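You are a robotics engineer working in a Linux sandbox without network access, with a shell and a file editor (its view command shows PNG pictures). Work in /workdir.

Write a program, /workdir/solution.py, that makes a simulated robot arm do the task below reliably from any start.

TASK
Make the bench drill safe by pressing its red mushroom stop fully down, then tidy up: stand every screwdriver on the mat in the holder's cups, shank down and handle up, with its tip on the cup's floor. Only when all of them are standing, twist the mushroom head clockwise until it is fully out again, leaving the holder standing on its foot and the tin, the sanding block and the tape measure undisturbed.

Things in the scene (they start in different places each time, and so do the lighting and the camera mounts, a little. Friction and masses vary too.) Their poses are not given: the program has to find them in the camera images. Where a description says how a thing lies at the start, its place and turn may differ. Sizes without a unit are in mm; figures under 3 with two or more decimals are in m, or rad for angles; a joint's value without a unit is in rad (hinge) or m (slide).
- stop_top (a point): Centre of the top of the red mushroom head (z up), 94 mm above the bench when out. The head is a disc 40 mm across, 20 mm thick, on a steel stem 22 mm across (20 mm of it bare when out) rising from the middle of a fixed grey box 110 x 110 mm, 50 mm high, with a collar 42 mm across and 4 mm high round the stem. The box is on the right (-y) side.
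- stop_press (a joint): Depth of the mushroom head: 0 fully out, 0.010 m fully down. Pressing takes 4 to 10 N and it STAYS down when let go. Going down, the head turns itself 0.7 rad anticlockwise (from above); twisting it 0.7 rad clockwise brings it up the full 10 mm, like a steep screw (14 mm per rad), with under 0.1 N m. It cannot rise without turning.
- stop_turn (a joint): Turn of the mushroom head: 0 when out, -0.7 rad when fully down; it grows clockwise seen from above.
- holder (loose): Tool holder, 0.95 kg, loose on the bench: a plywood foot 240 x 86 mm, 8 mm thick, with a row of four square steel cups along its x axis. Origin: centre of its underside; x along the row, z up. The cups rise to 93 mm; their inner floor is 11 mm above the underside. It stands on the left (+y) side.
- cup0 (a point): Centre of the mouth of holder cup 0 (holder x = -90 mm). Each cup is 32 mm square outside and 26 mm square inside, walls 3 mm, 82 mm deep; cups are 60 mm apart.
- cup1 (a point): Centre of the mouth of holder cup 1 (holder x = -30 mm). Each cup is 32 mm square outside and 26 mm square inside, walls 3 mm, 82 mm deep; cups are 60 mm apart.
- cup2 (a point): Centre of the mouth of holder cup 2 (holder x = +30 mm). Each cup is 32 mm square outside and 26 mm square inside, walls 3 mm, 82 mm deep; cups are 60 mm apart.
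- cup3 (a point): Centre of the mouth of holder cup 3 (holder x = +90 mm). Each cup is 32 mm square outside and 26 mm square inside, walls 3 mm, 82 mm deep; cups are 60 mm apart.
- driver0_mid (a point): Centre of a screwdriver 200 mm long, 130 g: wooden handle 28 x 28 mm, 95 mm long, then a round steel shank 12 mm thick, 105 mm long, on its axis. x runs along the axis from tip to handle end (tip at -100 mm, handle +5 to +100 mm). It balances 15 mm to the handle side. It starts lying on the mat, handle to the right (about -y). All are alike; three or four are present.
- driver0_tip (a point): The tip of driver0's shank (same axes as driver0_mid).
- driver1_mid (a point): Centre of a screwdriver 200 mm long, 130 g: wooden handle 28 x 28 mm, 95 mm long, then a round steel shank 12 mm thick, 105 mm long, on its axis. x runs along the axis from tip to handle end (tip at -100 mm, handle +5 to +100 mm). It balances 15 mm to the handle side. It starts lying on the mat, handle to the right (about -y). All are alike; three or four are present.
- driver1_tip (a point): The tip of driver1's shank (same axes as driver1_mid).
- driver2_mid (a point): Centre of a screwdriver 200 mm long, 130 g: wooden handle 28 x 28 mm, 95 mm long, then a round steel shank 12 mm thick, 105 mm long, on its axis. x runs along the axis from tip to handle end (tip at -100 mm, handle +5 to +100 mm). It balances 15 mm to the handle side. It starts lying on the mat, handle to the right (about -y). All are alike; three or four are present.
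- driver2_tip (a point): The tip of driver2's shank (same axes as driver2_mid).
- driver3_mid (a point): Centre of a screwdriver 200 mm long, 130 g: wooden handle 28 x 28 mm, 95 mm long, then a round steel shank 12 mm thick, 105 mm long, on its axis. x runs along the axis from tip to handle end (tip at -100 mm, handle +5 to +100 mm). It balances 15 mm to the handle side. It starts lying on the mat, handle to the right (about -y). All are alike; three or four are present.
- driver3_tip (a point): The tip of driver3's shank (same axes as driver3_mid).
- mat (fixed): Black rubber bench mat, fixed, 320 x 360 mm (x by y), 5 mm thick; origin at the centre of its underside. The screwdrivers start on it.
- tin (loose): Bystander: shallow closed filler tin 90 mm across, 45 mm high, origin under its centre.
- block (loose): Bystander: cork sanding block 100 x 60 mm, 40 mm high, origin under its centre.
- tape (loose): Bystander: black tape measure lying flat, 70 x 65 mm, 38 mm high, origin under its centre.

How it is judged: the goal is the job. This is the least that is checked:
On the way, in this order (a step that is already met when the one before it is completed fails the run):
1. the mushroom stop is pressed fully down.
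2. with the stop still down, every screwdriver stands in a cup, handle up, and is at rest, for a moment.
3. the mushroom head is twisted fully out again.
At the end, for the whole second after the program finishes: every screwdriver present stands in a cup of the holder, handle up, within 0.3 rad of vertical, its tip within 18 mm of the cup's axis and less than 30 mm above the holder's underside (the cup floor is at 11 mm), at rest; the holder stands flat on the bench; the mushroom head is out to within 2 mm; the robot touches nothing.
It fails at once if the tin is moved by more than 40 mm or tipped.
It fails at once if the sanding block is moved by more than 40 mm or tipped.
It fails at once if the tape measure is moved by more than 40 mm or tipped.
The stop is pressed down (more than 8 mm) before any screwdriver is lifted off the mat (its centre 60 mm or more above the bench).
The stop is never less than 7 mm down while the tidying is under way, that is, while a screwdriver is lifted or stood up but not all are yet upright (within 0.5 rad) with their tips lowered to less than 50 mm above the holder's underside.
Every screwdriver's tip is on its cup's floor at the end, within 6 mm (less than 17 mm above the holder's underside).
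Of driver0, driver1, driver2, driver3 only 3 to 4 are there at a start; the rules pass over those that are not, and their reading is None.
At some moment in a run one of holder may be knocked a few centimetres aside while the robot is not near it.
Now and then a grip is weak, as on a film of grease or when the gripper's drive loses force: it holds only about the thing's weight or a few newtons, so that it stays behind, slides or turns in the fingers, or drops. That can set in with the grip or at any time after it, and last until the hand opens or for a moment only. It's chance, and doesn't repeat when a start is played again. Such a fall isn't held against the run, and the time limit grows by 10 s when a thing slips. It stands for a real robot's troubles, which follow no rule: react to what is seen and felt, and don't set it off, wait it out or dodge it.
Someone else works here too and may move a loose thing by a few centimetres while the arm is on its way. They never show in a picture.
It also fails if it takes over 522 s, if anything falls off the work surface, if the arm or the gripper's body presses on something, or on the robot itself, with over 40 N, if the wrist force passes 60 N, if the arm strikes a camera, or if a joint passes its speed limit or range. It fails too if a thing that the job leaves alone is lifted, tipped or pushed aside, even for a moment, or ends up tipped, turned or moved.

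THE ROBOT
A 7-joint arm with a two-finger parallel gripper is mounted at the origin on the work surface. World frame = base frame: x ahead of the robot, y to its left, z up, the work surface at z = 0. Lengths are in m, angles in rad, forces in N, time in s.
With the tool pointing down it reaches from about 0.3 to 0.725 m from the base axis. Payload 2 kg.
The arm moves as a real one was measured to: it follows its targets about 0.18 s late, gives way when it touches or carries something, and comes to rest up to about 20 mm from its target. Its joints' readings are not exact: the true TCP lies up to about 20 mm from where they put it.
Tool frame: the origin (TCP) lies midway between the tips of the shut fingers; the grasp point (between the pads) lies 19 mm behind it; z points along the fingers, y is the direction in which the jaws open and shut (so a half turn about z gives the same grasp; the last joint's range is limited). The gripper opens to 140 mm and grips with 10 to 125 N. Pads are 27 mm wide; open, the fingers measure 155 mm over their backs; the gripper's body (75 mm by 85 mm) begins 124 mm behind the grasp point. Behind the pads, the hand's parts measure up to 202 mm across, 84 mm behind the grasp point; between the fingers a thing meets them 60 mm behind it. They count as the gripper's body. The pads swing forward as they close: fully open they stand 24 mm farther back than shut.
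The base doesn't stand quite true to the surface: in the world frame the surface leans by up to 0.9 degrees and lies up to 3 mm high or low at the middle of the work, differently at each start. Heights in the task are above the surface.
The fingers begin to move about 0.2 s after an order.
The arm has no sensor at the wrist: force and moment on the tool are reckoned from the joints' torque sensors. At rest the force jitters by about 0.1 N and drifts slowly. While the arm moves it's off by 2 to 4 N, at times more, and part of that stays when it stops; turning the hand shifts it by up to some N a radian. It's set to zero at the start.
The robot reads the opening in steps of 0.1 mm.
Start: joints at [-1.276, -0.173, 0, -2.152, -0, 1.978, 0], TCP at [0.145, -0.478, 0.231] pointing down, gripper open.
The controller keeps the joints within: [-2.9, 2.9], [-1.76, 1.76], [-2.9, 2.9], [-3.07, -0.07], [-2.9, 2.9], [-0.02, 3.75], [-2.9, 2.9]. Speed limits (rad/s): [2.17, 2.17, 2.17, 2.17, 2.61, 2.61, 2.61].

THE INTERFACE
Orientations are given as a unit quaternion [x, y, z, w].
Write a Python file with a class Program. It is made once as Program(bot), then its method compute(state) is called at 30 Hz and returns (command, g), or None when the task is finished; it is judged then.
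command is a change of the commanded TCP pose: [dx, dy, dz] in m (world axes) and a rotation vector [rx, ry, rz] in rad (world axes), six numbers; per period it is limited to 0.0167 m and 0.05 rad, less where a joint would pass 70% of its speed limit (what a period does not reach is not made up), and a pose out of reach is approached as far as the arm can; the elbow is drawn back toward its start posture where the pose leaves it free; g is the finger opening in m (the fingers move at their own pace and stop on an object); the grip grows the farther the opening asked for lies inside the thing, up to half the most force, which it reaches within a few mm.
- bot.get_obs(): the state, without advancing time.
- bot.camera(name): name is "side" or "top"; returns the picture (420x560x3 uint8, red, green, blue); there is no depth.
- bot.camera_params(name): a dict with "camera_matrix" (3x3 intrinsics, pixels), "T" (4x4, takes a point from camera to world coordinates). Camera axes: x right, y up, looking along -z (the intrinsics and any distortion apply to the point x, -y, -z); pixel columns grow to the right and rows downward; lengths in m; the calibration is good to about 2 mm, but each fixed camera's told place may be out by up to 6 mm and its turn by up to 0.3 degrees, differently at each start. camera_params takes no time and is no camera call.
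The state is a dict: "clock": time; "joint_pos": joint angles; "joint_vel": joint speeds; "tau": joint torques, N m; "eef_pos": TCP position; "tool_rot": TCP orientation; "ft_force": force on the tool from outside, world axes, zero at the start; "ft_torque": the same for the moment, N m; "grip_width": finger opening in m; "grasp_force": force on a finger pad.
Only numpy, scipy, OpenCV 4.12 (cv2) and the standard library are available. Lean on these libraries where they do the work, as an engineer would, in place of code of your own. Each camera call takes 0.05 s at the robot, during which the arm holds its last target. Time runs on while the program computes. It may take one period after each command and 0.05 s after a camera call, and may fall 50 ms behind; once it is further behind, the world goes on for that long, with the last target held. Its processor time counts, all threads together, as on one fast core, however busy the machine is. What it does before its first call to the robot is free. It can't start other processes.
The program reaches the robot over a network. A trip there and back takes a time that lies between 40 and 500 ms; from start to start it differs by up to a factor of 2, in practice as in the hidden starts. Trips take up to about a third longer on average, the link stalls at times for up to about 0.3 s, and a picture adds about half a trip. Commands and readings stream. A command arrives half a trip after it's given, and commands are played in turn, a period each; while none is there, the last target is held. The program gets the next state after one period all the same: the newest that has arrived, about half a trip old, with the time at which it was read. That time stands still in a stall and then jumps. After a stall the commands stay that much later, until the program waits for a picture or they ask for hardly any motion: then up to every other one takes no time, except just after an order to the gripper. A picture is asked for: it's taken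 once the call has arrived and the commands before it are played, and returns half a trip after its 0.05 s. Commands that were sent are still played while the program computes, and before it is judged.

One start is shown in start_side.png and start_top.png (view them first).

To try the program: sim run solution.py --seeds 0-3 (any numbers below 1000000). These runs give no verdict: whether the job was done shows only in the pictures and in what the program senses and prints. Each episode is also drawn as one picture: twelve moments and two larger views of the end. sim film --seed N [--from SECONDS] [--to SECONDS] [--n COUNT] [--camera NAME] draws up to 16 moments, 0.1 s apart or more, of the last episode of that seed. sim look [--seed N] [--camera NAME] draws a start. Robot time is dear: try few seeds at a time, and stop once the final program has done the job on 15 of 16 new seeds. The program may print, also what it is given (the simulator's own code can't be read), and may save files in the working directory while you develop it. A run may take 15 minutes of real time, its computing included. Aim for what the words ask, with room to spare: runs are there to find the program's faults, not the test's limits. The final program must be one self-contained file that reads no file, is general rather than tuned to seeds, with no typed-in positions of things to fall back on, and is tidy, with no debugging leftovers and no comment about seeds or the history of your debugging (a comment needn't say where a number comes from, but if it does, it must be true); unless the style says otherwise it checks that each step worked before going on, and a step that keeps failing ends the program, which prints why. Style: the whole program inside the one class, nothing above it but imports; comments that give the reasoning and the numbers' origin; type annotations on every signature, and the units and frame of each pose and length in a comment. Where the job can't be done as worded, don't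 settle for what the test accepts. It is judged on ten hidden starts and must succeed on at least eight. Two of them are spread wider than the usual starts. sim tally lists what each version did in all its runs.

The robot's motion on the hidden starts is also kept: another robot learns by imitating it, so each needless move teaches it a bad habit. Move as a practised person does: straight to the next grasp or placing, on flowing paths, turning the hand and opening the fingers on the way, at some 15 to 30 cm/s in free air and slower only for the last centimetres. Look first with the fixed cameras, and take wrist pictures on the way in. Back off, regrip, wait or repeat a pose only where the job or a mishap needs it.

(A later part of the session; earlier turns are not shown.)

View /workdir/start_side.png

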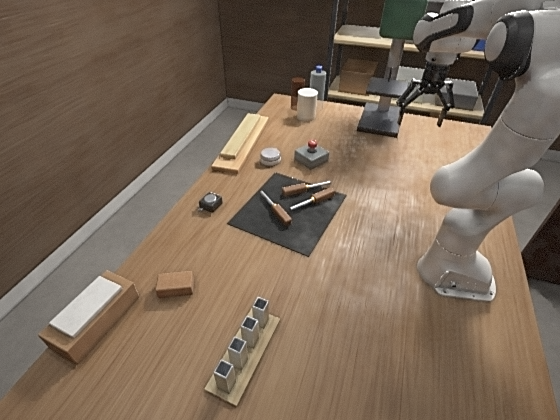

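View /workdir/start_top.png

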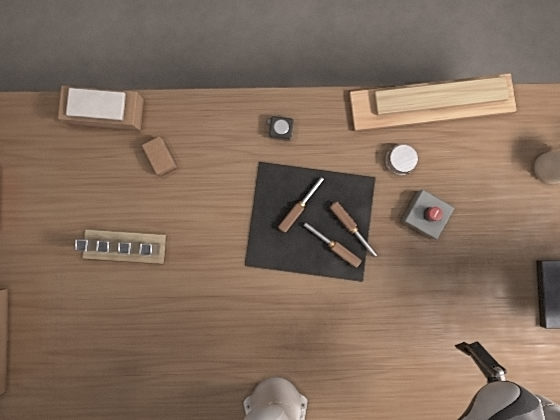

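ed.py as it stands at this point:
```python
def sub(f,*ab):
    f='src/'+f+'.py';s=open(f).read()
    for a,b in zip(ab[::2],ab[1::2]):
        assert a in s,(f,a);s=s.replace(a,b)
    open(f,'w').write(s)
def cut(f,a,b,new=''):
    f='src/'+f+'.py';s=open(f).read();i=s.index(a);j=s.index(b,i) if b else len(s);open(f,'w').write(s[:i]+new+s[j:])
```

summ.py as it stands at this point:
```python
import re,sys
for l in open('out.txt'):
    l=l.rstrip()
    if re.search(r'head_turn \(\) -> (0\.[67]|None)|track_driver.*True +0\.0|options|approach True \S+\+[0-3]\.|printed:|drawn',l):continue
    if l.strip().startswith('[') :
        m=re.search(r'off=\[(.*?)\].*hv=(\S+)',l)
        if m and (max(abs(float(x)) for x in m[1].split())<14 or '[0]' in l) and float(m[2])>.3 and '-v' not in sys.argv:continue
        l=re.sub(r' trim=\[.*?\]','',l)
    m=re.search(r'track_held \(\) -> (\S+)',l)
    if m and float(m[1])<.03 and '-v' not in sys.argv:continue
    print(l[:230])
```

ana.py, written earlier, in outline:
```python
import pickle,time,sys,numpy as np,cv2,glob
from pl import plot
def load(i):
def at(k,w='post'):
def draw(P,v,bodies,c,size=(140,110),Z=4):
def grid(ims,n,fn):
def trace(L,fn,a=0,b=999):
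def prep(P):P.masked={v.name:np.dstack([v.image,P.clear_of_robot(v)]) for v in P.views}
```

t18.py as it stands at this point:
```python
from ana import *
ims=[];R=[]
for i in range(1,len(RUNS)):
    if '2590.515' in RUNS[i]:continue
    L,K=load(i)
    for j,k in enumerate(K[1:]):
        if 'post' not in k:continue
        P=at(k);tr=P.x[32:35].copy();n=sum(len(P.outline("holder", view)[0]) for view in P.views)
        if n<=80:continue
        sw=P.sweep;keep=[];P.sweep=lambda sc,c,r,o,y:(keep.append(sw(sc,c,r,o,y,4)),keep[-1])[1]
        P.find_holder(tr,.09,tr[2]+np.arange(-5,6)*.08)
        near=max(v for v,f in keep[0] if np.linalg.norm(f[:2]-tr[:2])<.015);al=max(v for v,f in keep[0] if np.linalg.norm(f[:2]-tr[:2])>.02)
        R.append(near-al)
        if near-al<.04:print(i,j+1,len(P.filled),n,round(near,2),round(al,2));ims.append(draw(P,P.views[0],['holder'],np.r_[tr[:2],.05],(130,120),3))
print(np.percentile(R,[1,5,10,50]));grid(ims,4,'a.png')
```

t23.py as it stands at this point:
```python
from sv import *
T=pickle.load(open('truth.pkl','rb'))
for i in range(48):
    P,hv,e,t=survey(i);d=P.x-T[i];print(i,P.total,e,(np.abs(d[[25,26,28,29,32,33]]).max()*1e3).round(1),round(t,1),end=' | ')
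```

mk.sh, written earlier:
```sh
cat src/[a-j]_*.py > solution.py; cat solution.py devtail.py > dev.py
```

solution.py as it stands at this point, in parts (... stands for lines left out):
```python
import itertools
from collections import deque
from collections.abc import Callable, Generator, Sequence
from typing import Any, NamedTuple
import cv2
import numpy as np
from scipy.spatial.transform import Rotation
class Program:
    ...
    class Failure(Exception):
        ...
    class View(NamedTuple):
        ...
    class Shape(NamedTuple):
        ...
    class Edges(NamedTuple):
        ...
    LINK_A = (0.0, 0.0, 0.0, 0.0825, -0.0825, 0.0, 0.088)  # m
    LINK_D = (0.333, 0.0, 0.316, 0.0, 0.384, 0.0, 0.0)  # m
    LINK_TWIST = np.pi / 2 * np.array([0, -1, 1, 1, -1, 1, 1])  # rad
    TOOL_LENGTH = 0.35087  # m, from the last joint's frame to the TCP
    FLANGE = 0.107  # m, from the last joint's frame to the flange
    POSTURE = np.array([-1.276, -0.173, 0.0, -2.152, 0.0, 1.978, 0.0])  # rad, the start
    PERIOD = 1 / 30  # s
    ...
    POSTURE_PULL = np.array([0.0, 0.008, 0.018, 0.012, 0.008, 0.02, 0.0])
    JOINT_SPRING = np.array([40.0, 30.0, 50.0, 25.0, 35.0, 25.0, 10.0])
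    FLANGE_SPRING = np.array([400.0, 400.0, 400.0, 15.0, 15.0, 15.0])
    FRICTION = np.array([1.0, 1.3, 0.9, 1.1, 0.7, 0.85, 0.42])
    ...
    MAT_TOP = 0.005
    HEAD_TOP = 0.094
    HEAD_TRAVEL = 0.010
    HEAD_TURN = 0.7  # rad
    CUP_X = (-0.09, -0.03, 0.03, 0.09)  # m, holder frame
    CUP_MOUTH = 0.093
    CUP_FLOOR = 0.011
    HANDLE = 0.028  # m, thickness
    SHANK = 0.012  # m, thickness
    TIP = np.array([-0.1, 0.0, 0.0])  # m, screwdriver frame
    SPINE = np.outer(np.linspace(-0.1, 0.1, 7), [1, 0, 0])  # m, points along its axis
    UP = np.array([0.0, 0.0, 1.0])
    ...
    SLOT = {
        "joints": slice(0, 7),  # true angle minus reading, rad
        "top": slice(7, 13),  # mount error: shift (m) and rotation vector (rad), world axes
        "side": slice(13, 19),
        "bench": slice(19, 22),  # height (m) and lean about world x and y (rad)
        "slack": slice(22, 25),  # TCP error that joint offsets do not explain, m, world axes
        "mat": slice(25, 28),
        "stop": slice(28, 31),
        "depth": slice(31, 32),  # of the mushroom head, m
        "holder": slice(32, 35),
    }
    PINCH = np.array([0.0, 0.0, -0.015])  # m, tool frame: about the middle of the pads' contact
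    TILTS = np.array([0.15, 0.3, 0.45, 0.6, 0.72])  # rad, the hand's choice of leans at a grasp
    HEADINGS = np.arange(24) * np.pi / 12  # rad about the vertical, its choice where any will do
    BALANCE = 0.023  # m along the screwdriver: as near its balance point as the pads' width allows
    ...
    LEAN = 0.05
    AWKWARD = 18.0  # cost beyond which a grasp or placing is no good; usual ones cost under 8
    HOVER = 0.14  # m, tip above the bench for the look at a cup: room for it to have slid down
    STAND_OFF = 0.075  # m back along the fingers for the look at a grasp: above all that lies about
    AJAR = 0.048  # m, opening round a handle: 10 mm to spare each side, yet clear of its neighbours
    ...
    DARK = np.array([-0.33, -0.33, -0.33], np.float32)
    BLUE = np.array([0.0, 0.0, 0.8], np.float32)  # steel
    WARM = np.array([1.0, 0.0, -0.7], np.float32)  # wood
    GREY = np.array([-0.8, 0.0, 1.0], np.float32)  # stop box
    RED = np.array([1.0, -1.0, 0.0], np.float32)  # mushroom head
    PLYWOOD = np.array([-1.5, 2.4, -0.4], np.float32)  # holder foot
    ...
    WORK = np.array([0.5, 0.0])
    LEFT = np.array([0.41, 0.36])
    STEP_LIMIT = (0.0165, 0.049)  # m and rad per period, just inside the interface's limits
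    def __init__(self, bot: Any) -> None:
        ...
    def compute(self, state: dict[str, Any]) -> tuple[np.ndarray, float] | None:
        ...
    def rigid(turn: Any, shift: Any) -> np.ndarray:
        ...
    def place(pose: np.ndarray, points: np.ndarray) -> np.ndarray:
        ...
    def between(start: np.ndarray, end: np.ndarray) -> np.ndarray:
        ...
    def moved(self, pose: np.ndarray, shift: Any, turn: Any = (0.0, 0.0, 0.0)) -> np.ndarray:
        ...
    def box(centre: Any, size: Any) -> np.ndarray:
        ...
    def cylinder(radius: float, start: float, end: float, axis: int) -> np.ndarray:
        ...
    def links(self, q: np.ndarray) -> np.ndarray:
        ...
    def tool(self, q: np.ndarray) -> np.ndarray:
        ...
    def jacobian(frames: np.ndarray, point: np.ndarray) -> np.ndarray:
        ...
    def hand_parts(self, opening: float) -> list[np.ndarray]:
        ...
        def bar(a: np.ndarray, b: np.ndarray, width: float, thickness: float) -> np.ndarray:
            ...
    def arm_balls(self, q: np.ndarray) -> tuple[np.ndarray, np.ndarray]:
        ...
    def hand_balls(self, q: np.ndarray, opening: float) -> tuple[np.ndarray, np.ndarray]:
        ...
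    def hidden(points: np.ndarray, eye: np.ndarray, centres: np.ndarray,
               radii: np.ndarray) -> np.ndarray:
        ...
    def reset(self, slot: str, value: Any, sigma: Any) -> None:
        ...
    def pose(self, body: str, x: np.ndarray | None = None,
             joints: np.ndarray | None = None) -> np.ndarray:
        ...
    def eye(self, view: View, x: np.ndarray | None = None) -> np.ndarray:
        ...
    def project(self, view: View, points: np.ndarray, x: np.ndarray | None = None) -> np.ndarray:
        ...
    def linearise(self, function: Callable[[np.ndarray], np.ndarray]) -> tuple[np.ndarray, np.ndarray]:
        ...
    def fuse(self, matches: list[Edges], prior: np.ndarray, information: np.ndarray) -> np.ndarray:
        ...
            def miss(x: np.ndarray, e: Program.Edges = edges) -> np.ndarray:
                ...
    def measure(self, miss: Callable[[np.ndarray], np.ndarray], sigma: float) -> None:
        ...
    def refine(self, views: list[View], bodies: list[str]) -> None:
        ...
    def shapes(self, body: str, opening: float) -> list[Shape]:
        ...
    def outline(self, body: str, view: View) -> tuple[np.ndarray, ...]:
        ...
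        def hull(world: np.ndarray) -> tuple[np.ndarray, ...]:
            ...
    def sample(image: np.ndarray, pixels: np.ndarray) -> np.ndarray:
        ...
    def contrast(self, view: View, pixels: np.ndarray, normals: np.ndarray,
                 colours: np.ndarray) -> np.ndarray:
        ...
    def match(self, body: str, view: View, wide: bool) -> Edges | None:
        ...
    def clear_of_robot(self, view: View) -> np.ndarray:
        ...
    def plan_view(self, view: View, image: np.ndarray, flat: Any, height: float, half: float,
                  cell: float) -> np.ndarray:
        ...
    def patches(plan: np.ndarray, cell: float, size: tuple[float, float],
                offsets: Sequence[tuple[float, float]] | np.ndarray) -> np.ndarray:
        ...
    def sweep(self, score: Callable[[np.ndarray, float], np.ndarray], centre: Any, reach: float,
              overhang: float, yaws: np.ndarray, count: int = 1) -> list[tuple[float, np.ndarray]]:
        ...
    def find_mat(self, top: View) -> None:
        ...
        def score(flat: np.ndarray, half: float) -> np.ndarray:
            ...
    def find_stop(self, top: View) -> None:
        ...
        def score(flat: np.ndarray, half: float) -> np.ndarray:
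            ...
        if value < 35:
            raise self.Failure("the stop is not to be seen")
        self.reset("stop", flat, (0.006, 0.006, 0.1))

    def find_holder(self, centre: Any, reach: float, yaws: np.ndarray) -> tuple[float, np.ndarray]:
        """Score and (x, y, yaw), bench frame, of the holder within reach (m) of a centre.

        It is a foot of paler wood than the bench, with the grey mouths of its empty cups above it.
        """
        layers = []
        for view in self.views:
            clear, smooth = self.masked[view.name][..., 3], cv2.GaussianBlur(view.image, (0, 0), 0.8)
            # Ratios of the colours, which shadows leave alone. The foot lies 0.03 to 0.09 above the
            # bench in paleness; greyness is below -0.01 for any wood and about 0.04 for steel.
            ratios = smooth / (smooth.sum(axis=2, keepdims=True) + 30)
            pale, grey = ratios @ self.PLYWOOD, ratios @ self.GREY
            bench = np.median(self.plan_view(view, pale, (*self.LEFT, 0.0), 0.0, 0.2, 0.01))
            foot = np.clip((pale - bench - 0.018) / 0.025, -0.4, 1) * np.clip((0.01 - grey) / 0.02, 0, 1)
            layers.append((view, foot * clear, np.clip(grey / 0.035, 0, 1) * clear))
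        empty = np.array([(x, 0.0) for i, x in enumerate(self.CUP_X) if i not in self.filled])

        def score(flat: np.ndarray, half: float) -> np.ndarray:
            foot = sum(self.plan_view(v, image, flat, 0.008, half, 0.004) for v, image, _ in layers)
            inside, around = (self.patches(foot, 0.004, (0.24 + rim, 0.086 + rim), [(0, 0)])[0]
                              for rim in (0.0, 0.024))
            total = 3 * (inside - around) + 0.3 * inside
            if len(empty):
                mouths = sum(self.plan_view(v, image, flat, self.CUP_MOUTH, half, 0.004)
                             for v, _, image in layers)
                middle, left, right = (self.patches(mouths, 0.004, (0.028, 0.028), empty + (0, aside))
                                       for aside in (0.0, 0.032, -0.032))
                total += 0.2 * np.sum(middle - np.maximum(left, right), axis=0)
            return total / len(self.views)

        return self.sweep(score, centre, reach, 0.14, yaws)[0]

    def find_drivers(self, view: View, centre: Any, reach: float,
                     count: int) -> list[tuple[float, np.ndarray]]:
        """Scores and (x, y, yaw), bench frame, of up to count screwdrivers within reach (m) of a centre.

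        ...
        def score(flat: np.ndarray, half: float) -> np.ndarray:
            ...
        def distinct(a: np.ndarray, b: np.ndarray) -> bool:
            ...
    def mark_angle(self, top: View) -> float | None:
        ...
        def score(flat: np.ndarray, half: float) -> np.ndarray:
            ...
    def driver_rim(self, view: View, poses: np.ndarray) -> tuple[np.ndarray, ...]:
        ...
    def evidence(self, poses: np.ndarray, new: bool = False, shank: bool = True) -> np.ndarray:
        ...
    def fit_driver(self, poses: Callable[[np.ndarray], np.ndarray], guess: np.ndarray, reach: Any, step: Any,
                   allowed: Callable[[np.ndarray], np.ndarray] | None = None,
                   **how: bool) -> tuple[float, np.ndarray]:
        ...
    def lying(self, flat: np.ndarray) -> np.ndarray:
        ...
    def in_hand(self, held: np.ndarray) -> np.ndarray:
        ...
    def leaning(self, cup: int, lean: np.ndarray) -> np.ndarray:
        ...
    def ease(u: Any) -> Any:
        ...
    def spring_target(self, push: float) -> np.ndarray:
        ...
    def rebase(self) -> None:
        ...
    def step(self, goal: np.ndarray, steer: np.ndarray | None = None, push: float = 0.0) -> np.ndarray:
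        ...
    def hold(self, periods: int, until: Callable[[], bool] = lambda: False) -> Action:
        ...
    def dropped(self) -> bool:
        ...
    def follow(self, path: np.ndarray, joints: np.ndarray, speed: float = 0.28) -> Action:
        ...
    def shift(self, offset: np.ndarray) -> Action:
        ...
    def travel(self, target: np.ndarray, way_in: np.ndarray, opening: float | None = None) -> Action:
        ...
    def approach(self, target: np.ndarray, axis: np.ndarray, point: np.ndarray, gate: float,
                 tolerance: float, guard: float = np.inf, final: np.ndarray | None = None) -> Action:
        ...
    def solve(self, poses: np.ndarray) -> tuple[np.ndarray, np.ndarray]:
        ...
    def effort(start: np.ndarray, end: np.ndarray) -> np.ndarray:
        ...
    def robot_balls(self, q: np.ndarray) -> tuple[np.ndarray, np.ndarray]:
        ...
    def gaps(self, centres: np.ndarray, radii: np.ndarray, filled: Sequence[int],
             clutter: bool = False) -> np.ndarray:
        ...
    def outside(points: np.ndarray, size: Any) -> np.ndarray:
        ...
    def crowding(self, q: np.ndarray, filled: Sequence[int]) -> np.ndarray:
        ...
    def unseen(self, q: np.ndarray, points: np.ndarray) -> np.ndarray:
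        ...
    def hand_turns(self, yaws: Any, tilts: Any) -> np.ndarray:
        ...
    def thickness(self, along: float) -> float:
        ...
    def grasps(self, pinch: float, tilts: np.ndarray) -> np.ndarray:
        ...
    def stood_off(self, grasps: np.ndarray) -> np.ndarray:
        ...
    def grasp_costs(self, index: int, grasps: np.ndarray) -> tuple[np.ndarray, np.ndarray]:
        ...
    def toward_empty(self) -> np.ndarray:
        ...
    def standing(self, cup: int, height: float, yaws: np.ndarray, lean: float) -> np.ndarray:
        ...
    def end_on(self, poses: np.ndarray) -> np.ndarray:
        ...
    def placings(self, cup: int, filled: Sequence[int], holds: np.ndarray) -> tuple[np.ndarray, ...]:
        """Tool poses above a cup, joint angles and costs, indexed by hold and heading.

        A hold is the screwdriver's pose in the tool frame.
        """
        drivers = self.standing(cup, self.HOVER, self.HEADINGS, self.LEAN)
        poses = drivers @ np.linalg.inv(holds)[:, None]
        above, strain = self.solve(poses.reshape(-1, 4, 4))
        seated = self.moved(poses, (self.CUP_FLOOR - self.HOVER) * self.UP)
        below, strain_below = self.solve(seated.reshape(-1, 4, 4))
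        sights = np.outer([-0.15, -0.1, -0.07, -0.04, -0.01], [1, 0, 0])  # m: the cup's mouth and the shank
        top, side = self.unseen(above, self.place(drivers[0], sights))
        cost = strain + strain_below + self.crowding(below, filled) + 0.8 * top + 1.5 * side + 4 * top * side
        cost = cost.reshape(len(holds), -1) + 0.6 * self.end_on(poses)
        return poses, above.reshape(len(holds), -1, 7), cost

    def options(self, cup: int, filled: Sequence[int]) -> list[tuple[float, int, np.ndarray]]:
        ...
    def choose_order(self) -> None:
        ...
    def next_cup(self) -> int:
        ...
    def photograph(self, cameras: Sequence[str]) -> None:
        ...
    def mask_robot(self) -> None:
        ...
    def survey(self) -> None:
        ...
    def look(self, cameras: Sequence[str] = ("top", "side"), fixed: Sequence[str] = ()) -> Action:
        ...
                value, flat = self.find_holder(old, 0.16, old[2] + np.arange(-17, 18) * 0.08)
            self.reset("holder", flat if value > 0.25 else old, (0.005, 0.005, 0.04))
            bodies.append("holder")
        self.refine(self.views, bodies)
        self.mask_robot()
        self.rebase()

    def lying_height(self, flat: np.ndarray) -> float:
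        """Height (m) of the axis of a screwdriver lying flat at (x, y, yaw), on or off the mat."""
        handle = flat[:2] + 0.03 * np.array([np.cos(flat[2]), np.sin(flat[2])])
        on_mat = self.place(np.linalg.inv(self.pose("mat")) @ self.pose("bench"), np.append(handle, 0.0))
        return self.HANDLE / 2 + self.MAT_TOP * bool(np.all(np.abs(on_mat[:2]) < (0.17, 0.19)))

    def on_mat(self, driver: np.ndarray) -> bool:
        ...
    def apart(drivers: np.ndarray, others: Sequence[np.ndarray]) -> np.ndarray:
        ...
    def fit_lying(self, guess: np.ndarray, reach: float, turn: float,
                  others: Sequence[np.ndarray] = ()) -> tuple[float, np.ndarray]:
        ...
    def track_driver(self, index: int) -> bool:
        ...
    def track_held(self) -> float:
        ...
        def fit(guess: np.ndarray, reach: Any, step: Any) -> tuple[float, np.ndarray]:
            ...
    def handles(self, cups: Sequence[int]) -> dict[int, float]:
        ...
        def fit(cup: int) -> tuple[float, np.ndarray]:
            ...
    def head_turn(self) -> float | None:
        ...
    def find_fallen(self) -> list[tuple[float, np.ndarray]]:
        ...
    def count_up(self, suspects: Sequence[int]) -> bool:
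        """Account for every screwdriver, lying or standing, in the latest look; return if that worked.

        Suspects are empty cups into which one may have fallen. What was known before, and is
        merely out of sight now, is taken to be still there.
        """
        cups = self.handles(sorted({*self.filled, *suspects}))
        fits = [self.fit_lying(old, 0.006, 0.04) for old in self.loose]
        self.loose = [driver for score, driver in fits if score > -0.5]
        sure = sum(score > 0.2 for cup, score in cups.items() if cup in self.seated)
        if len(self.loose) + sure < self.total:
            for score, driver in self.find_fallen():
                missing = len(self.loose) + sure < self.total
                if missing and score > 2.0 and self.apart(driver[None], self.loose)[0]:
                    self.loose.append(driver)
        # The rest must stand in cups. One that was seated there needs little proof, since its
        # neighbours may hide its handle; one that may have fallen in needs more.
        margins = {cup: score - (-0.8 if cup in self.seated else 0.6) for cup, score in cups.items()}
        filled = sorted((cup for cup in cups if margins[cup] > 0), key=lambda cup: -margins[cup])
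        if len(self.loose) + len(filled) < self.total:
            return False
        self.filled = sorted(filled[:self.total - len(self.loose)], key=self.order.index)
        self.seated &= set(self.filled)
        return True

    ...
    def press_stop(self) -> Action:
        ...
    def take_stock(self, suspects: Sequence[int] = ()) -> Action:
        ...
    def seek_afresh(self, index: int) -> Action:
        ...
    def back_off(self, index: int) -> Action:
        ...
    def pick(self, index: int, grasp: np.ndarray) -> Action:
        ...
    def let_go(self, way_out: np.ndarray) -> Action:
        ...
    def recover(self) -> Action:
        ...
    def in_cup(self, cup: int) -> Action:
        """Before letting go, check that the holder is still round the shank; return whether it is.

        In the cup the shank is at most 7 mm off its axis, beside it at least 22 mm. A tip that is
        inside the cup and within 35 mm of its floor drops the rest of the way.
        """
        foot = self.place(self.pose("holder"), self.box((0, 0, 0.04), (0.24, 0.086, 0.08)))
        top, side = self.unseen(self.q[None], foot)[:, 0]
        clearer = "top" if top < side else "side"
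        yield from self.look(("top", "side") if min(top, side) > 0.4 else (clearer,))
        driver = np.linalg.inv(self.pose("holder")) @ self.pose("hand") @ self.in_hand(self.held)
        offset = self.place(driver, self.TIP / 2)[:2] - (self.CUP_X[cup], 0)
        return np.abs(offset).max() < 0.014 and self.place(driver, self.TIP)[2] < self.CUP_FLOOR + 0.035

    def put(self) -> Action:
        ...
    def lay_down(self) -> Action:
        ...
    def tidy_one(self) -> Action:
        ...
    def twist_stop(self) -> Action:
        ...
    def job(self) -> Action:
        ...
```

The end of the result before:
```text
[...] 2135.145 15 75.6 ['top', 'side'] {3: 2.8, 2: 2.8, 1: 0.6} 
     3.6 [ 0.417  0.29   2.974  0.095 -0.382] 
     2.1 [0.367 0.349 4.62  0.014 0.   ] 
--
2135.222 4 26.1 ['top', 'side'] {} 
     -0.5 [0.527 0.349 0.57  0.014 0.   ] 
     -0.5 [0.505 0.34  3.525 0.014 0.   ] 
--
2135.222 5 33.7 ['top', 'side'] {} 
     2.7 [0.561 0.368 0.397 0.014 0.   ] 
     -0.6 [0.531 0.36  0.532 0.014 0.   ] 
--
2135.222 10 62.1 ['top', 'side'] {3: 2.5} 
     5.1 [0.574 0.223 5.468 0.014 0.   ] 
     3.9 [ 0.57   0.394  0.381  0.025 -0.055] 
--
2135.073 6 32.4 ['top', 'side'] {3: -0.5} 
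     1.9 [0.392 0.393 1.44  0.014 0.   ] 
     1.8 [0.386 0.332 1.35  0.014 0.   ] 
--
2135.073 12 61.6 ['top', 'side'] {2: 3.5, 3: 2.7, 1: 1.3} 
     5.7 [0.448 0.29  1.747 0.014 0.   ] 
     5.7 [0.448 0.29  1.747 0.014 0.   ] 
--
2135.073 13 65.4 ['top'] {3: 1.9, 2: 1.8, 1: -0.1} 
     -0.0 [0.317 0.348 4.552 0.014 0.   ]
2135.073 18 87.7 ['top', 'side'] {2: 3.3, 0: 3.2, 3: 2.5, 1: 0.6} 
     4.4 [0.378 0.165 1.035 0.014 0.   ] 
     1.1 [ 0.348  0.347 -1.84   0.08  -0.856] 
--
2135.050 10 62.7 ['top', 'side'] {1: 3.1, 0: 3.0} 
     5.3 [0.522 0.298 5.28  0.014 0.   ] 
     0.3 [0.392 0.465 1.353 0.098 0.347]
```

```bash
cd /workdir && python3 - <<'E'
from ed import *
sub('h_plan','0.6 * self.end_on','0.3 * self.end_on')
sub('i_look','missing and score > 2.0','missing and score > 2.3','sum(score > 0.2 for','sum(score > 0.7 for')
E
sh mk.sh; sim run dev.py --seeds 16,48-50 > out.txt; python3 summ.py | grep -v " handles (\[.\{0,4\}\],)"; tail -5 out.txt
```

```text
seed 16: ran (85.52 s, 3.57 s of it while the program computed)
  peaks (forces smoothed over 0.04 s; joint_speed as a share of its limit): {'wrist_N': 23.14, 'joint_speed': 0.47}; upsets: ['holder was moved 20 mm at 17.4 s']
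    dump run_1799224597.072
        touch -0.1
        in_cup True ['side'] [-3.3  0.7 17. ] [ 0.9  0.2 98.9]
        in_cup True ['side'] [-4.7 -3.3  9.1] [-1.3 -2.2 91. ]
        in_cup True ['side'] [-2.2 -1.  11.8] [ 0.9  0.1 93.7]
        in_cup True ['side'] [-3.3  1.   9.8] [ 0.7  1.4 91.7]
        handles ([0, 1, 2, 3],) -> {0: 3.27, 1: 3.07, 2: 2.94, 3: 2.41}    0.08s
        count_up ((),) -> True ([], [3, 2, 1, 0]) > ([], [3, 2, 1, 0]) 0.08s
        head_turn () -> 0.0    0.12s
    Done: the screwdrivers stand in the holder and the stop is out again.
seed 48: ran (66.85 s, 2.69 s of it while the program computed)
  peaks (forces smoothed over 0.04 s; joint_speed as a share of its limit): {'wrist_N': 20.58, 'joint_speed': 0.41}; upsets: ['holder was moved 16 mm at 15.3 s']
    dump run_1799224597.330
        touch -1.1
        in_cup True ['side'] [-1.5 -2.2 15.1] [-4.4 -1.6 97. ]
        approach True 33.0+4.0s trim [0.8 2.4 0.1]
        in_cup True ['side'] [ 2.9 -0.4 11.8] [-0.7 -0.7 93.7]
        in_cup True ['side'] [ 0.4  0.7 14.4] [-2.7  0.9 96.3]
        handles ([0, 1, 2],) -> {0: 3.8, 2: 3.35, 1: 3.28}    0.06s
        count_up ((),) -> True ([], [0, 1, 2]) > ([], [0, 1, 2]) 0.06s
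        head_turn () -> 0.002    0.08s
    Done: the screwdrivers stand in the holder and the stop is out again.
seed 49: ran (94.22 s, 4.97 s of it while the program computed)
  peaks (forces smoothed over 0.04 s; joint_speed as a share of its limit): {'wrist_N': 20.67, 'joint_speed': 0.61}; upsets: ['holder was moved 26 mm at 21.8 s']
    dump run_1799224597.309
        touch -4.3
        in_cup False ['top'] [-24.1  -9.2  13.2] [-21.5  -8.7  95.1]
        approach True 26.2+4.4s trim [2.8 4.7 4.4]
        in_cup True ['top'] [-0.5 -1.3 10.5] [ 3.8 -0.5 92.4]
        approach True 42.7+4.6s trim [-2.1  2.5 -2.1]
        in_cup True ['side'] [-1.6  2.  11.4] [ 1.1  2.3 93.3]
        in_cup True ['side'] [-2.1  1.8 11.6] [ 1.3  2.5 93.5]
    [15] t=80.5 s cpu=0.14 off=[-4.1  2.5 15.9] hv=0.72 hol=[0.448  0.36   1.0555] q=[-0.09  1.04  0.32 -1.23  0.6   1.08  0.76]
        in_cup True ['side'] [-4.4  6.3 24. ] [  0.1   5.5 105.8]
    [16] t=86.2 ts cpu=0.23 off=[  0.5   0.2 -16.4] hv=0.81 hol=[0.4478 0.3603 1.0551] q=[-0.7   0.06 -0.03 -2.25 -0.01  2.3   0.84]
        handles ([0, 1, 2, 3],) -> {3: 1.73, 0: 1.22, 1: 0.07, 2: 1.0}    0.15s
        find_fallen () -> [(np.float64(-2.4474853600064916), array([ 0.1123, -0.0631,  1.4925,  0.014 ,  0.    ])), (np.float64(-2.998523393025001), array([ 0.1159, -0.0957,  1.5525,  0.014 ,  0.    ])), (np.float64(-3.17077987889
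        count_up ((),) -> True ([], [3, 2, 1, 0]) > ([], [3, 2, 1, 0]) 2.52s
        head_turn () -> -0.02    0.13s
    Done: the screwdrivers stand in the holder and the stop is out again.
seed 50: ran (73.82 s, 2.55 s of it while the program computed)
  peaks (forces smoothed over 0.04 s; joint_speed as a share of its limit): {'wrist_N': 21.83, 'joint_speed': 0.42}
    dump run_1799224597.638
        touch -0.5
        in_cup True ['side'] [-0.5  0.3 15.6] [ 2.7  1.1 97.6]
        in_cup True ['side'] [ 0.2  1.7 18.8] [  3.    2.7 100.7]
        in_cup True ['side'] [-2.4 -0.3 13.9] [ 1.5 -1.  95.8]
        in_cup True ['side'] [-1.   2.  13.8] [ 2.4  2.8 95.8]
        handles ([0, 1, 2, 3],) -> {3: 3.53, 2: 3.3, 1: 2.16, 0: 1.88}    0.08s
        count_up ((),) -> True ([], [3, 2, 1, 0]) > ([], [3, 2, 1, 0]) 0.08s
        head_turn () -> -0.02    0.08s
    Done: the screwdrivers stand in the holder and the stop is out again.
4 run
seed 16 drawn, picture: /workdir/pics/film_82_16.png
seed 48 drawn, picture: /workdir/pics/film_82_48.png
seed 49 drawn, picture: /workdir/pics/film_82_49.png
seed 50 drawn, picture: /workdir/pics/film_82_50.png
4 run
```

```bash
cd /workdir && export OMP_NUM_THREADS=1 OPENBLAS_NUM_THREADS=1; sed -n '/seed 49: ran/,/seed 50: ran/p' out.txt | grep "\] t=" | cut -c1-180; cat > t30.py <<'E'
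from ana import *
L,K=load('4597.309');ims=[]
for i,w in ((14,'post'),(15,'pre'),(15,'post'),(16,'post')):
    P=at(K[i],w);v=P.views[-1];c=P.place(P.pose('hand'),np.array([0,0,-.08]));ims.append(draw(P,v,['hand','holder'],c,(150,150),4));print(P.x[:7],P.x[22:25],np.sqrt(np.diag(P.cov))[:7],P.place(P.pose('hand'),np.zeros(3)),K[i]['pre']['goal'][:3,3])
grid(ims,2,'a.png');trace(L,'b.png',60,94)
E
python3 t30.py
```

View /workdir/a.png

View /workdir/pics/film_82_49.png

```text
    [0] t=1.2 ts cpu=2.17 off=[ 147.7 -476.5  217.4] trim=[0. 0. 0.] hv=1.10 hol=[0.4392 0.3375 1.0512] q=[-1.27 -0.15 -0.   -2.16  0.01  1.99 -0.01]
    [1] t=5.8 ts cpu=0.55 off=[ 4.1  6.7 -7.2] trim=[0. 0. 0.] hv=1.17 hol=[0.4427 0.3357 1.0524] q=[-1.01  0.23  0.18 -1.93  0.2   1.88  0.65]
    [2] t=12.3 ts cpu=0.15 off=[ 3.  -1.9 -0.1] trim=[ 1.  2. -3.] hv=1.20 hol=[0.4417 0.3349 1.0527] q=[-0.61  0.46  0.28 -1.86  0.56  2.13  1.06]
    [3] t=18.9 ts cpu=0.43 off=[ 1.5 -7.4  5.4] trim=[1. 1. 1.] hv=1.01 hol=[0.4407 0.336  1.0544] q=[ 0.66 -0.02  0.41 -2.21 -1.17  2.09  2.08]
    [4] t=23.6 t cpu=0.09 off=[3.1 1.3 5.2] trim=[ 1. -2. -0.] hv=1.31 hol=[0.4471 0.361  1.0503] q=[ 1.01  0.27  0.06 -2.16 -1.3   2.14  2.25]
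    [5] t=26.2 ts cpu=0.54 off=[ 0.3 -0.4 -1.9] trim=[0. 0. 0.] hv=1.01 hol=[0.4472 0.3609 1.0535] q=[ 1.06  0.06  0.03 -2.12 -1.14  2.06  1.98]
    [6] t=31.6 t cpu=0.09 off=[2.3 3.4 2.4] trim=[3. 5. 4.] hv=1.40 hol=[0.4471 0.3611 1.0482] q=[ 1.17  0.34 -0.08 -2.04 -1.21  2.13  2.16]
    [7] t=35.6 t cpu=0.15 off=[-7.1 -2.3 -5. ] trim=[0. 0. 0.] hv=0.70 hol=[0.4776 0.4124 1.0586] q=[ 0.62  0.28 -0.38 -2.15 -0.59  2.18  2.16]
    [8] t=42.7 ts cpu=0.39 off=[ 4.7  4.7 -1.6] trim=[ 0. -0. -1.] hv=0.41 hol=[0.4475 0.3604 1.053 ] q=[ 0.21  0.21  0.1  -1.97  1.11  1.93  1.04]
    [9] t=48.3 s cpu=0.10 off=[-1.5  1.6  3.5] trim=[-2.  3. -2.] hv=0.74 hol=[0.4477 0.3602 1.0523] q=[ 0.16  0.3   0.13 -2.13  1.11  2.05  0.86]
    [10] t=52.1 t cpu=0.03 off=[-7.9 -2.5 -6. ] trim=[0. 0. 0.] hv=0.74 hol=[0.448  0.3598 1.0525] q=[ 0.29  0.05  0.03 -2.36 -0.53  2.2   2.21]
    [11] t=58.9 ts cpu=0.38 off=[ 6.8  0.9 -2.8] trim=[-0.  1. -1.] hv=0.62 hol=[0.4482 0.3604 1.0565] q=[ 0.06  0.06 -0.   -2.24  1.15  1.71  0.8 ]
    [12] t=63.0 s cpu=0.09 off=[-1.9  2.1  3.3] trim=[-0.  1.  0.] hv=0.74 hol=[0.4482 0.3601 1.0538] q=[ 0.04  0.27  0.09 -2.24  1.15  1.9   0.69]
    [13] t=69.0 ts cpu=0.14 off=[1.5 1.9 0.7] trim=[0. 0. 0.] hv=0.86 hol=[0.4477 0.3602 1.0538] q=[-0.19  0.78  0.2  -1.19  0.    1.9  -1.95]
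    [14] t=76.5 ts cpu=0.17 off=[ 2.1  0.2 -1.9] trim=[ 1.  1. -0.] hv=0.70 hol=[0.4479 0.3603 1.0552] q=[-0.04  0.81  0.2  -1.31  0.74  0.95  0.69]
    [15] t=80.5 s cpu=0.14 off=[-4.1  2.5 15.9] trim=[-0.  1.  0.] hv=0.72 hol=[0.448  0.36   1.0555] q=[-0.09  1.04  0.32 -1.23  0.6   1.08  0.76]
    [16] t=86.2 ts cpu=0.23 off=[  0.5   0.2 -16.4] trim=[0. 0. 0.] hv=0.81 hol=[0.4478 0.3603 1.0551] q=[-0.7   0.06 -0.03 -2.25 -0.01  2.3   0.84]
    [17] t=92.5 t cpu=0.11 off=[-5.5 -4.4  3.3] trim=[ 0. -0.  0.] hv=0.91 hol=[0.4482 0.3614 1.0511] q=[-0.8  -0.1  -0.14 -2.26  0.21  2.17  1.37]
[-0.003  0.008  0.008 -0.008  0.024 -0.006 -0.006] [ 0.001  0.    -0.001] [0.004 0.003 0.004 0.002 0.002 0.002 0.004] [0.392 0.278 0.258] [0.39  0.278 0.26 ]
[-0.003  0.008  0.008 -0.008  0.024 -0.006 -0.006] [ 0.001  0.    -0.001] [0.004 0.003 0.004 0.002 0.002 0.002 0.004] [0.394 0.288 0.145] [0.397 0.287 0.128]
[ 0.     0.008  0.005 -0.008  0.024 -0.006 -0.007] [ 0.     0.001 -0.001] [0.004 0.003 0.003 0.002 0.001 0.002 0.004] [0.393 0.289 0.144] [0.397 0.287 0.128]
[ 0.     0.008  0.005 -0.008  0.024 -0.006 -0.007] [-0.001  0.     0.   ] [0.004 0.003 0.003 0.002 0.001 0.002 0.004] [ 0.393 -0.352  0.097] [ 0.392 -0.352  0.113]
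```

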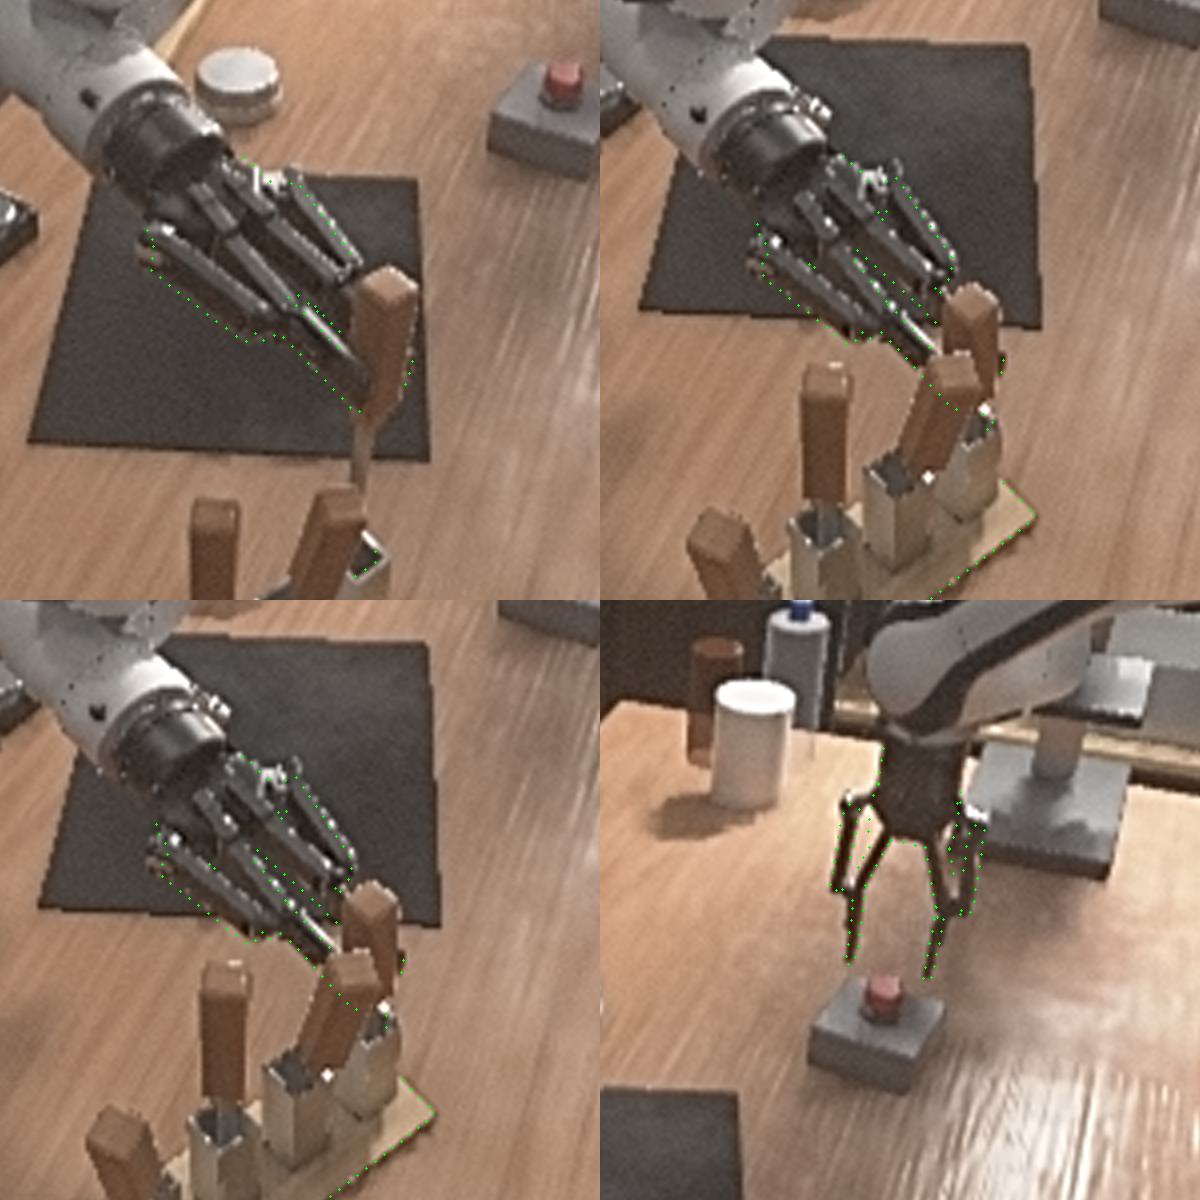

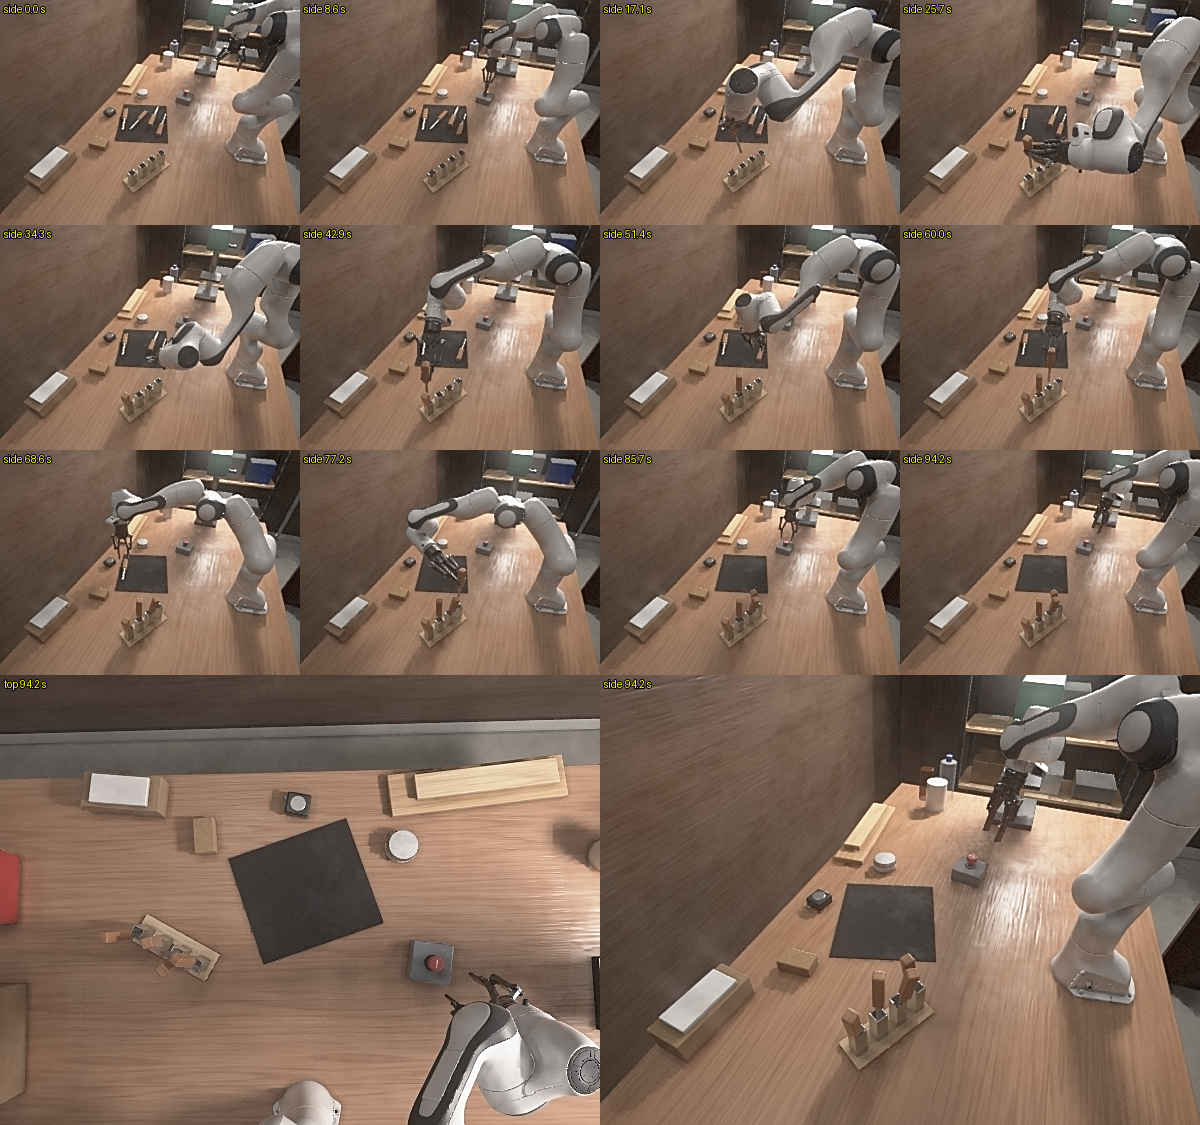

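```bash
cd /workdir && export OMP_NUM_THREADS=1 OPENBLAS_NUM_THREADS=1; cat > t31.py <<'E'
from ana import *
ims=[]
for r in range(2,len(RUNS)):
    if '2590.515' in RUNS[r]:continue
    L,K=load(r)
    for i,k in enumerate(K[1:],1):
        if 'post' not in k:continue
        P=at(k,'pre');old=P.x[32:35].copy();n=sum(len(P.outline("holder", view)[0]) for view in P.views)
        if n<=80:continue
        v,f=P.find_holder(old,.09,old[2]+np.arange(-5,6)*.08);d=np.linalg.norm(f[:2]-old[:2])
        if d>.012:
            v2,f2=P.find_holder(old,.006,old[2]+np.arange(-1,2)*.04);v3,f3=P.find_holder(old,.035,old[2]+np.arange(-5,6)*.08)
            nx=K[min(i+1,len(K)-1)];nx=nx.get('post',nx['pre'])['x'][32:35]
            print(r,i,''.join(w.name[0] for w in P.views),n,f'd={d*1e3:.0f} v={v:.2f} stay={v2:.2f} near={v3:.2f} next-agrees={np.linalg.norm(nx[:2]-f[:2])<.012}')
            if '4597.309' in RUNS[r] and i==7:ims+=[draw(at(k,w),P.views[0],['holder'],np.r_[old[:2],.05]) for w in ('pre','post')]
grid(ims,2,'a.png')
E
python3 t31.py
```

View /workdir/a.png

```text
2 6 ts 355 d=20 v=1.41 stay=0.96 near=1.41 next-agrees=True
2 9 t 95 d=35 v=1.14 stay=0.70 near=1.14 next-agrees=True
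3 7 ts 181 d=27 v=0.94 stay=0.53 near=0.94 next-agrees=True
4 3 ts 447 d=25 v=1.46 stay=0.83 near=1.46 next-agrees=True
4 9 s 102 d=31 v=0.80 stay=0.34 near=0.80 next-agrees=True
5 4 s 212 d=20 v=1.65 stay=0.85 near=1.65 next-agrees=True
5 11 ts 288 d=25 v=1.31 stay=0.91 near=1.31 next-agrees=True
7 3 ts 404 d=60 v=1.55 stay=0.12 near=0.51 next-agrees=True
8 6 ts 369 d=30 v=1.31 stay=0.45 near=1.31 next-agrees=True
9 5 t 129 d=56 v=0.47 stay=-0.15 near=0.02 next-agrees=True
10 2 ts 264 d=46 v=0.92 stay=0.11 near=0.69 next-agrees=True
15 3 ts 473 d=38 v=1.65 stay=0.78 near=1.57 next-agrees=True
16 6 ts 165 d=25 v=0.71 stay=0.36 near=0.71 next-agrees=True
17 10 ts 248 d=42 v=1.27 stay=0.21 near=1.14 next-agrees=True
18 10 ts 373 d=48 v=0.92 stay=0.22 near=0.71 next-agrees=True
18 17 t 103 d=18 v=0.71 stay=0.49 near=0.71 next-agrees=True
19 11 ts 311 d=42 v=1.03 stay=0.39 near=0.88 next-agrees=True
20 6 ts 147 d=25 v=0.71 stay=0.36 near=0.71 next-agrees=True
22 4 s 177 d=24 v=1.48 stay=1.10 near=1.48 next-agrees=True
22 11 ts 140 d=28 v=0.74 stay=0.27 near=0.74 next-agrees=True
23 6 ts 206 d=60 v=1.14 stay=0.11 near=0.67 next-agrees=True
24 3 ts 311 d=14 v=1.11 stay=0.85 near=1.11 next-agrees=True
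25 4 s 173 d=44 v=1.36 stay=0.20 near=1.12 next-agrees=True
26 4 ts 449 d=31 v=1.56 stay=0.48 near=1.56 next-agrees=True
26 12 ts 236 d=16 v=1.14 stay=0.92 near=1.14 next-agrees=True
27 3 ts 323 d=14 v=1.12 stay=0.87 near=1.12 next-agrees=True
28 4 t 216 d=24 v=1.31 stay=0.98 near=1.31 next-agrees=True
28 7 t 92 d=59 v=0.70 stay=0.65 near=0.65 next-agrees=False
28 8 ts 177 d=60 v=0.41 stay=0.24 near=0.29 next-agrees=True
29 3 ts 303 d=16 v=1.36 stay=0.86 near=1.36 next-agrees=True
```

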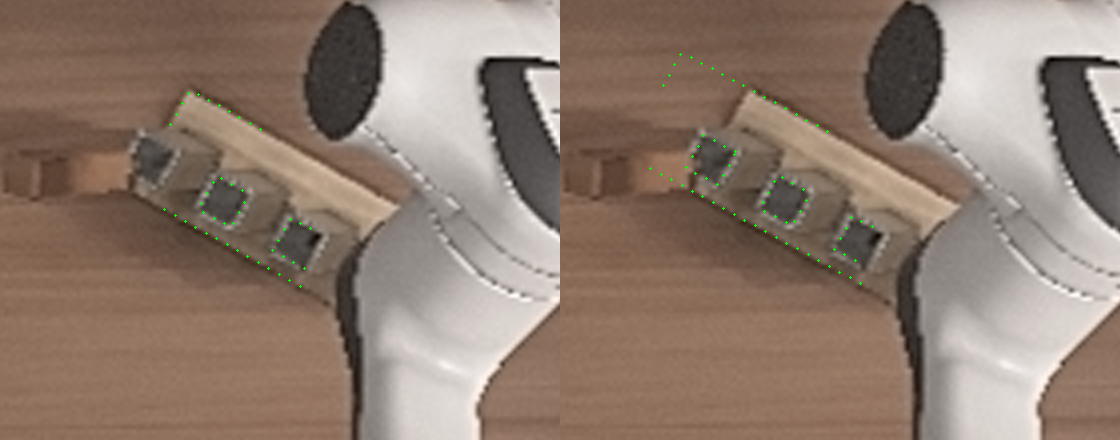

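```bash
cd /workdir && export OMP_NUM_THREADS=1 OPENBLAS_NUM_THREADS=1; cat > tidy4.py <<'E'
from ed import *
cut('f1_search','''        empty = np.array([(x, 0.0)''','''        return self.sweep(score, centre, reach, 0.14''','''        cups = np.outer(self.CUP_X, [1, 0])

        def score(flat: np.ndarray, half: float) -> np.ndarray:
            foot = sum(self.plan_view(v, image, flat, 0.008, half, 0.004) for v, image, _ in layers)
            steel = sum(self.plan_view(v, image, flat, self.CUP_MOUTH, half, 0.004) for v, _, image in layers)
            inside, around = (self.patches(foot, 0.004, (0.24 + rim, 0.086 + rim), [(0, 0)])[0]
                              for rim in (0.0, 0.024))
            middle, left, right = (self.patches(steel, 0.004, (0.028, 0.028), cups + (0, aside))
                                   for aside in (0.0, 0.032, -0.032))
            mouths = np.sum(middle - np.maximum(left, right), axis=0)
            return (3 * (inside - around) + 0.3 * inside + 0.2 * mouths) / len(self.views)

''')
sub('f1_search','mouths of its empty cups','mouths of its cups')
cut('i_look','    def look(','    def lying_height','''    def track_holder(self) -> bool:
        """Find the holder again, roughly, in case it has been moved; return if enough of it shows."""
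        # The whole holder is some 240 outline points in one picture.
        if sum(len(self.outline("holder", view)[0]) for view in self.views) <= 80:
            return False
        old = self.x[self.SLOT["holder"]].copy()
        value, flat = self.find_holder(old, 0.09, old[2] + np.arange(-5, 6) * 0.08)
        if value < 0.25 or np.linalg.norm(flat[:2] - old[:2]) > 0.07 or abs(flat[2] - old[2]) > 0.2:
            value, flat = self.find_holder(old, 0.16, old[2] + np.arange(-17, 18) * 0.08)
        # Half hidden, it looks much the same one cup farther on, so a move must be plain to see.
        unmoved, _ = self.find_holder(old, 0.006, old[2] + np.array([-0.04, 0.0, 0.04]))
        self.reset("holder", flat if value > max(0.25, unmoved + 0.12) else old, (0.005, 0.005, 0.04))
        return True

    def look(self, cameras: Sequence[str] = ("top", "side"), fixed: Sequence[str] = (),
             touching: bool = False) -> Action:
        """Take pictures and find the hand and the holder again, and any fixed things named.

        Where the arm may be touching something, its deflection is not taken for an error.
        """
        yield from self.hold(5)  # for the arm to catch up with its target
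        self.photograph(cameras)
        self.reset("slack", 0.0, 0.001)
        self.mask_robot()
        self.refine(self.views, ["hand", *fixed] + ["holder"] * self.track_holder())
        self.mask_robot()
        if not touching:
            self.rebase()

''')
sub('j_task','else (clearer,))','else (clearer,), touching=True)')
E
python3 tidy4.py; sh mk.sh; python3 -m pyflakes solution.py;awk 'length>110{print FILENAME":"FNR": "$0}' src/*.py; python3 t31.py; python3 t18.py; python3 t23.py
```

```text
2 6 ts 355 d=20 v=1.57 stay=0.97 near=1.57 next-agrees=True
2 9 t 95 d=34 v=1.37 stay=0.70 near=1.37 next-agrees=True
3 7 ts 181 d=27 v=1.08 stay=0.48 near=1.08 next-agrees=True
4 3 ts 447 d=25 v=1.46 stay=0.83 near=1.46 next-agrees=True
4 9 s 102 d=31 v=0.90 stay=0.36 near=0.90 next-agrees=True
5 4 s 212 d=20 v=1.65 stay=0.85 near=1.65 next-agrees=True
5 11 ts 288 d=25 v=1.42 stay=0.97 near=1.42 next-agrees=True
7 3 ts 404 d=60 v=1.55 stay=0.12 near=0.51 next-agrees=True
8 6 ts 369 d=30 v=1.43 stay=0.42 near=1.43 next-agrees=True
9 5 t 129 d=56 v=0.57 stay=-0.16 near=-0.01 next-agrees=True
10 2 ts 264 d=46 v=0.92 stay=0.11 near=0.69 next-agrees=True
15 3 ts 473 d=38 v=1.65 stay=0.78 near=1.57 next-agrees=True
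16 6 ts 165 d=23 v=0.70 stay=0.37 near=0.70 next-agrees=True
17 10 ts 248 d=42 v=1.33 stay=0.21 near=1.18 next-agrees=True
18 10 ts 373 d=48 v=0.93 stay=0.22 near=0.72 next-agrees=True
18 17 t 103 d=18 v=0.80 stay=0.49 near=0.80 next-agrees=True
19 11 ts 311 d=42 v=1.08 stay=0.39 near=0.91 next-agrees=True
20 6 ts 147 d=23 v=0.71 stay=0.40 near=0.71 next-agrees=True
22 4 s 177 d=24 v=1.48 stay=1.10 near=1.48 next-agrees=True
22 11 ts 140 d=28 v=0.78 stay=0.26 near=0.78 next-agrees=True
23 6 ts 206 d=60 v=1.20 stay=0.18 near=0.82 next-agrees=True
24 3 ts 311 d=14 v=1.11 stay=0.85 near=1.11 next-agrees=True
25 4 s 173 d=44 v=1.36 stay=0.20 near=1.12 next-agrees=True
26 4 ts 449 d=31 v=1.56 stay=0.48 near=1.56 next-agrees=True
26 12 ts 236 d=16 v=1.28 stay=1.02 near=1.28 next-agrees=True
27 3 ts 323 d=14 v=1.12 stay=0.87 near=1.12 next-agrees=True
28 4 t 216 d=24 v=1.31 stay=0.98 near=1.31 next-agrees=True
28 8 ts 177 d=60 v=0.41 stay=0.24 near=0.29 next-agrees=True
29 3 ts 303 d=16 v=1.36 stay=0.86 near=1.36 next-agrees=True
17 16 3 125 0.81 0.98
20 9 1 127 0.89 0.85
28 7 1 143 0.72 0.73
[0.069 0.145 0.176 0.342]
0 4  0.3 1.3 | 1 3  2.1 1.2 | 2 4  0.3 1.3 | 3 4  0.9 1.2 | 4 3  1.0 1.4 | 5 4  2.0 1.7 | 6 3  1.0 1.4 | 7 3  1.2 1.3 | 8 4  1.3 1.6 | 9 4  1.9 1.5 | 10 4  1.7 1.3 | 11 4  0.6 1.4 | 12 3  1.0 1.5 | 13 3  3.3 1.6 | 14 3  1.6 1.7 | 15 4  1.3 1.6 | 16 4  1.4 1.7 | 17 4  2.1 1.2 | 18 4  1.4 1.1 | 19 4  3.2 1.2 | 20 3  0.6 1.2 | 21 3  14.5 1.1 | 22 4  1.1 1.1 | 23 4  0.5 1.1 | 24 3  1.2 1.2 | 25 4  1.4 1.2 | 26 4  0.6 1.1 | 27 3  1.0 1.1 | 28 4  1.1 1.1 | 29 3  1.5 1.1 | 30 4  0.7 1.1 | 31 3  3.0 1.1 | 32 3  0.7 1.1 | 33 3  1.1 1.5 | 34 3  0.7 1.2 | 35 3  0.9 1.1 | 36 3  1.2 1.1 | 37 3  0.8 1.1 | 38 3  1.3 1.1 | 39 3  0.8 1.1 | 40 3  2.8 1.1 | 41 3  1.6 1.1 | 42 3  1.4 1.2 | 43 4  1.9 1.2 | 44 4  2.7 1.1 | 45 3  0.8 1.1 | 46 4  1.2 1.3 | 47 4  0.4 1.5 | 
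Traceback (most recent call last):
  File "/workdir/t31.py", line 16, in <module>
    grid(ims,2,'a.png')
    ~~~~^^^^^^^^^^^^^^^
  File "/workdir/ana.py", line 23, in grid
    ims=ims+[ims[0]*0]*(-len(ims)%n);cv2.imwrite(fn,np.vstack([np.hstack(ims[i:i+n]) for i in range(0,len(ims),n)]))
             ~~~^^^
IndexError: list index out of range
```

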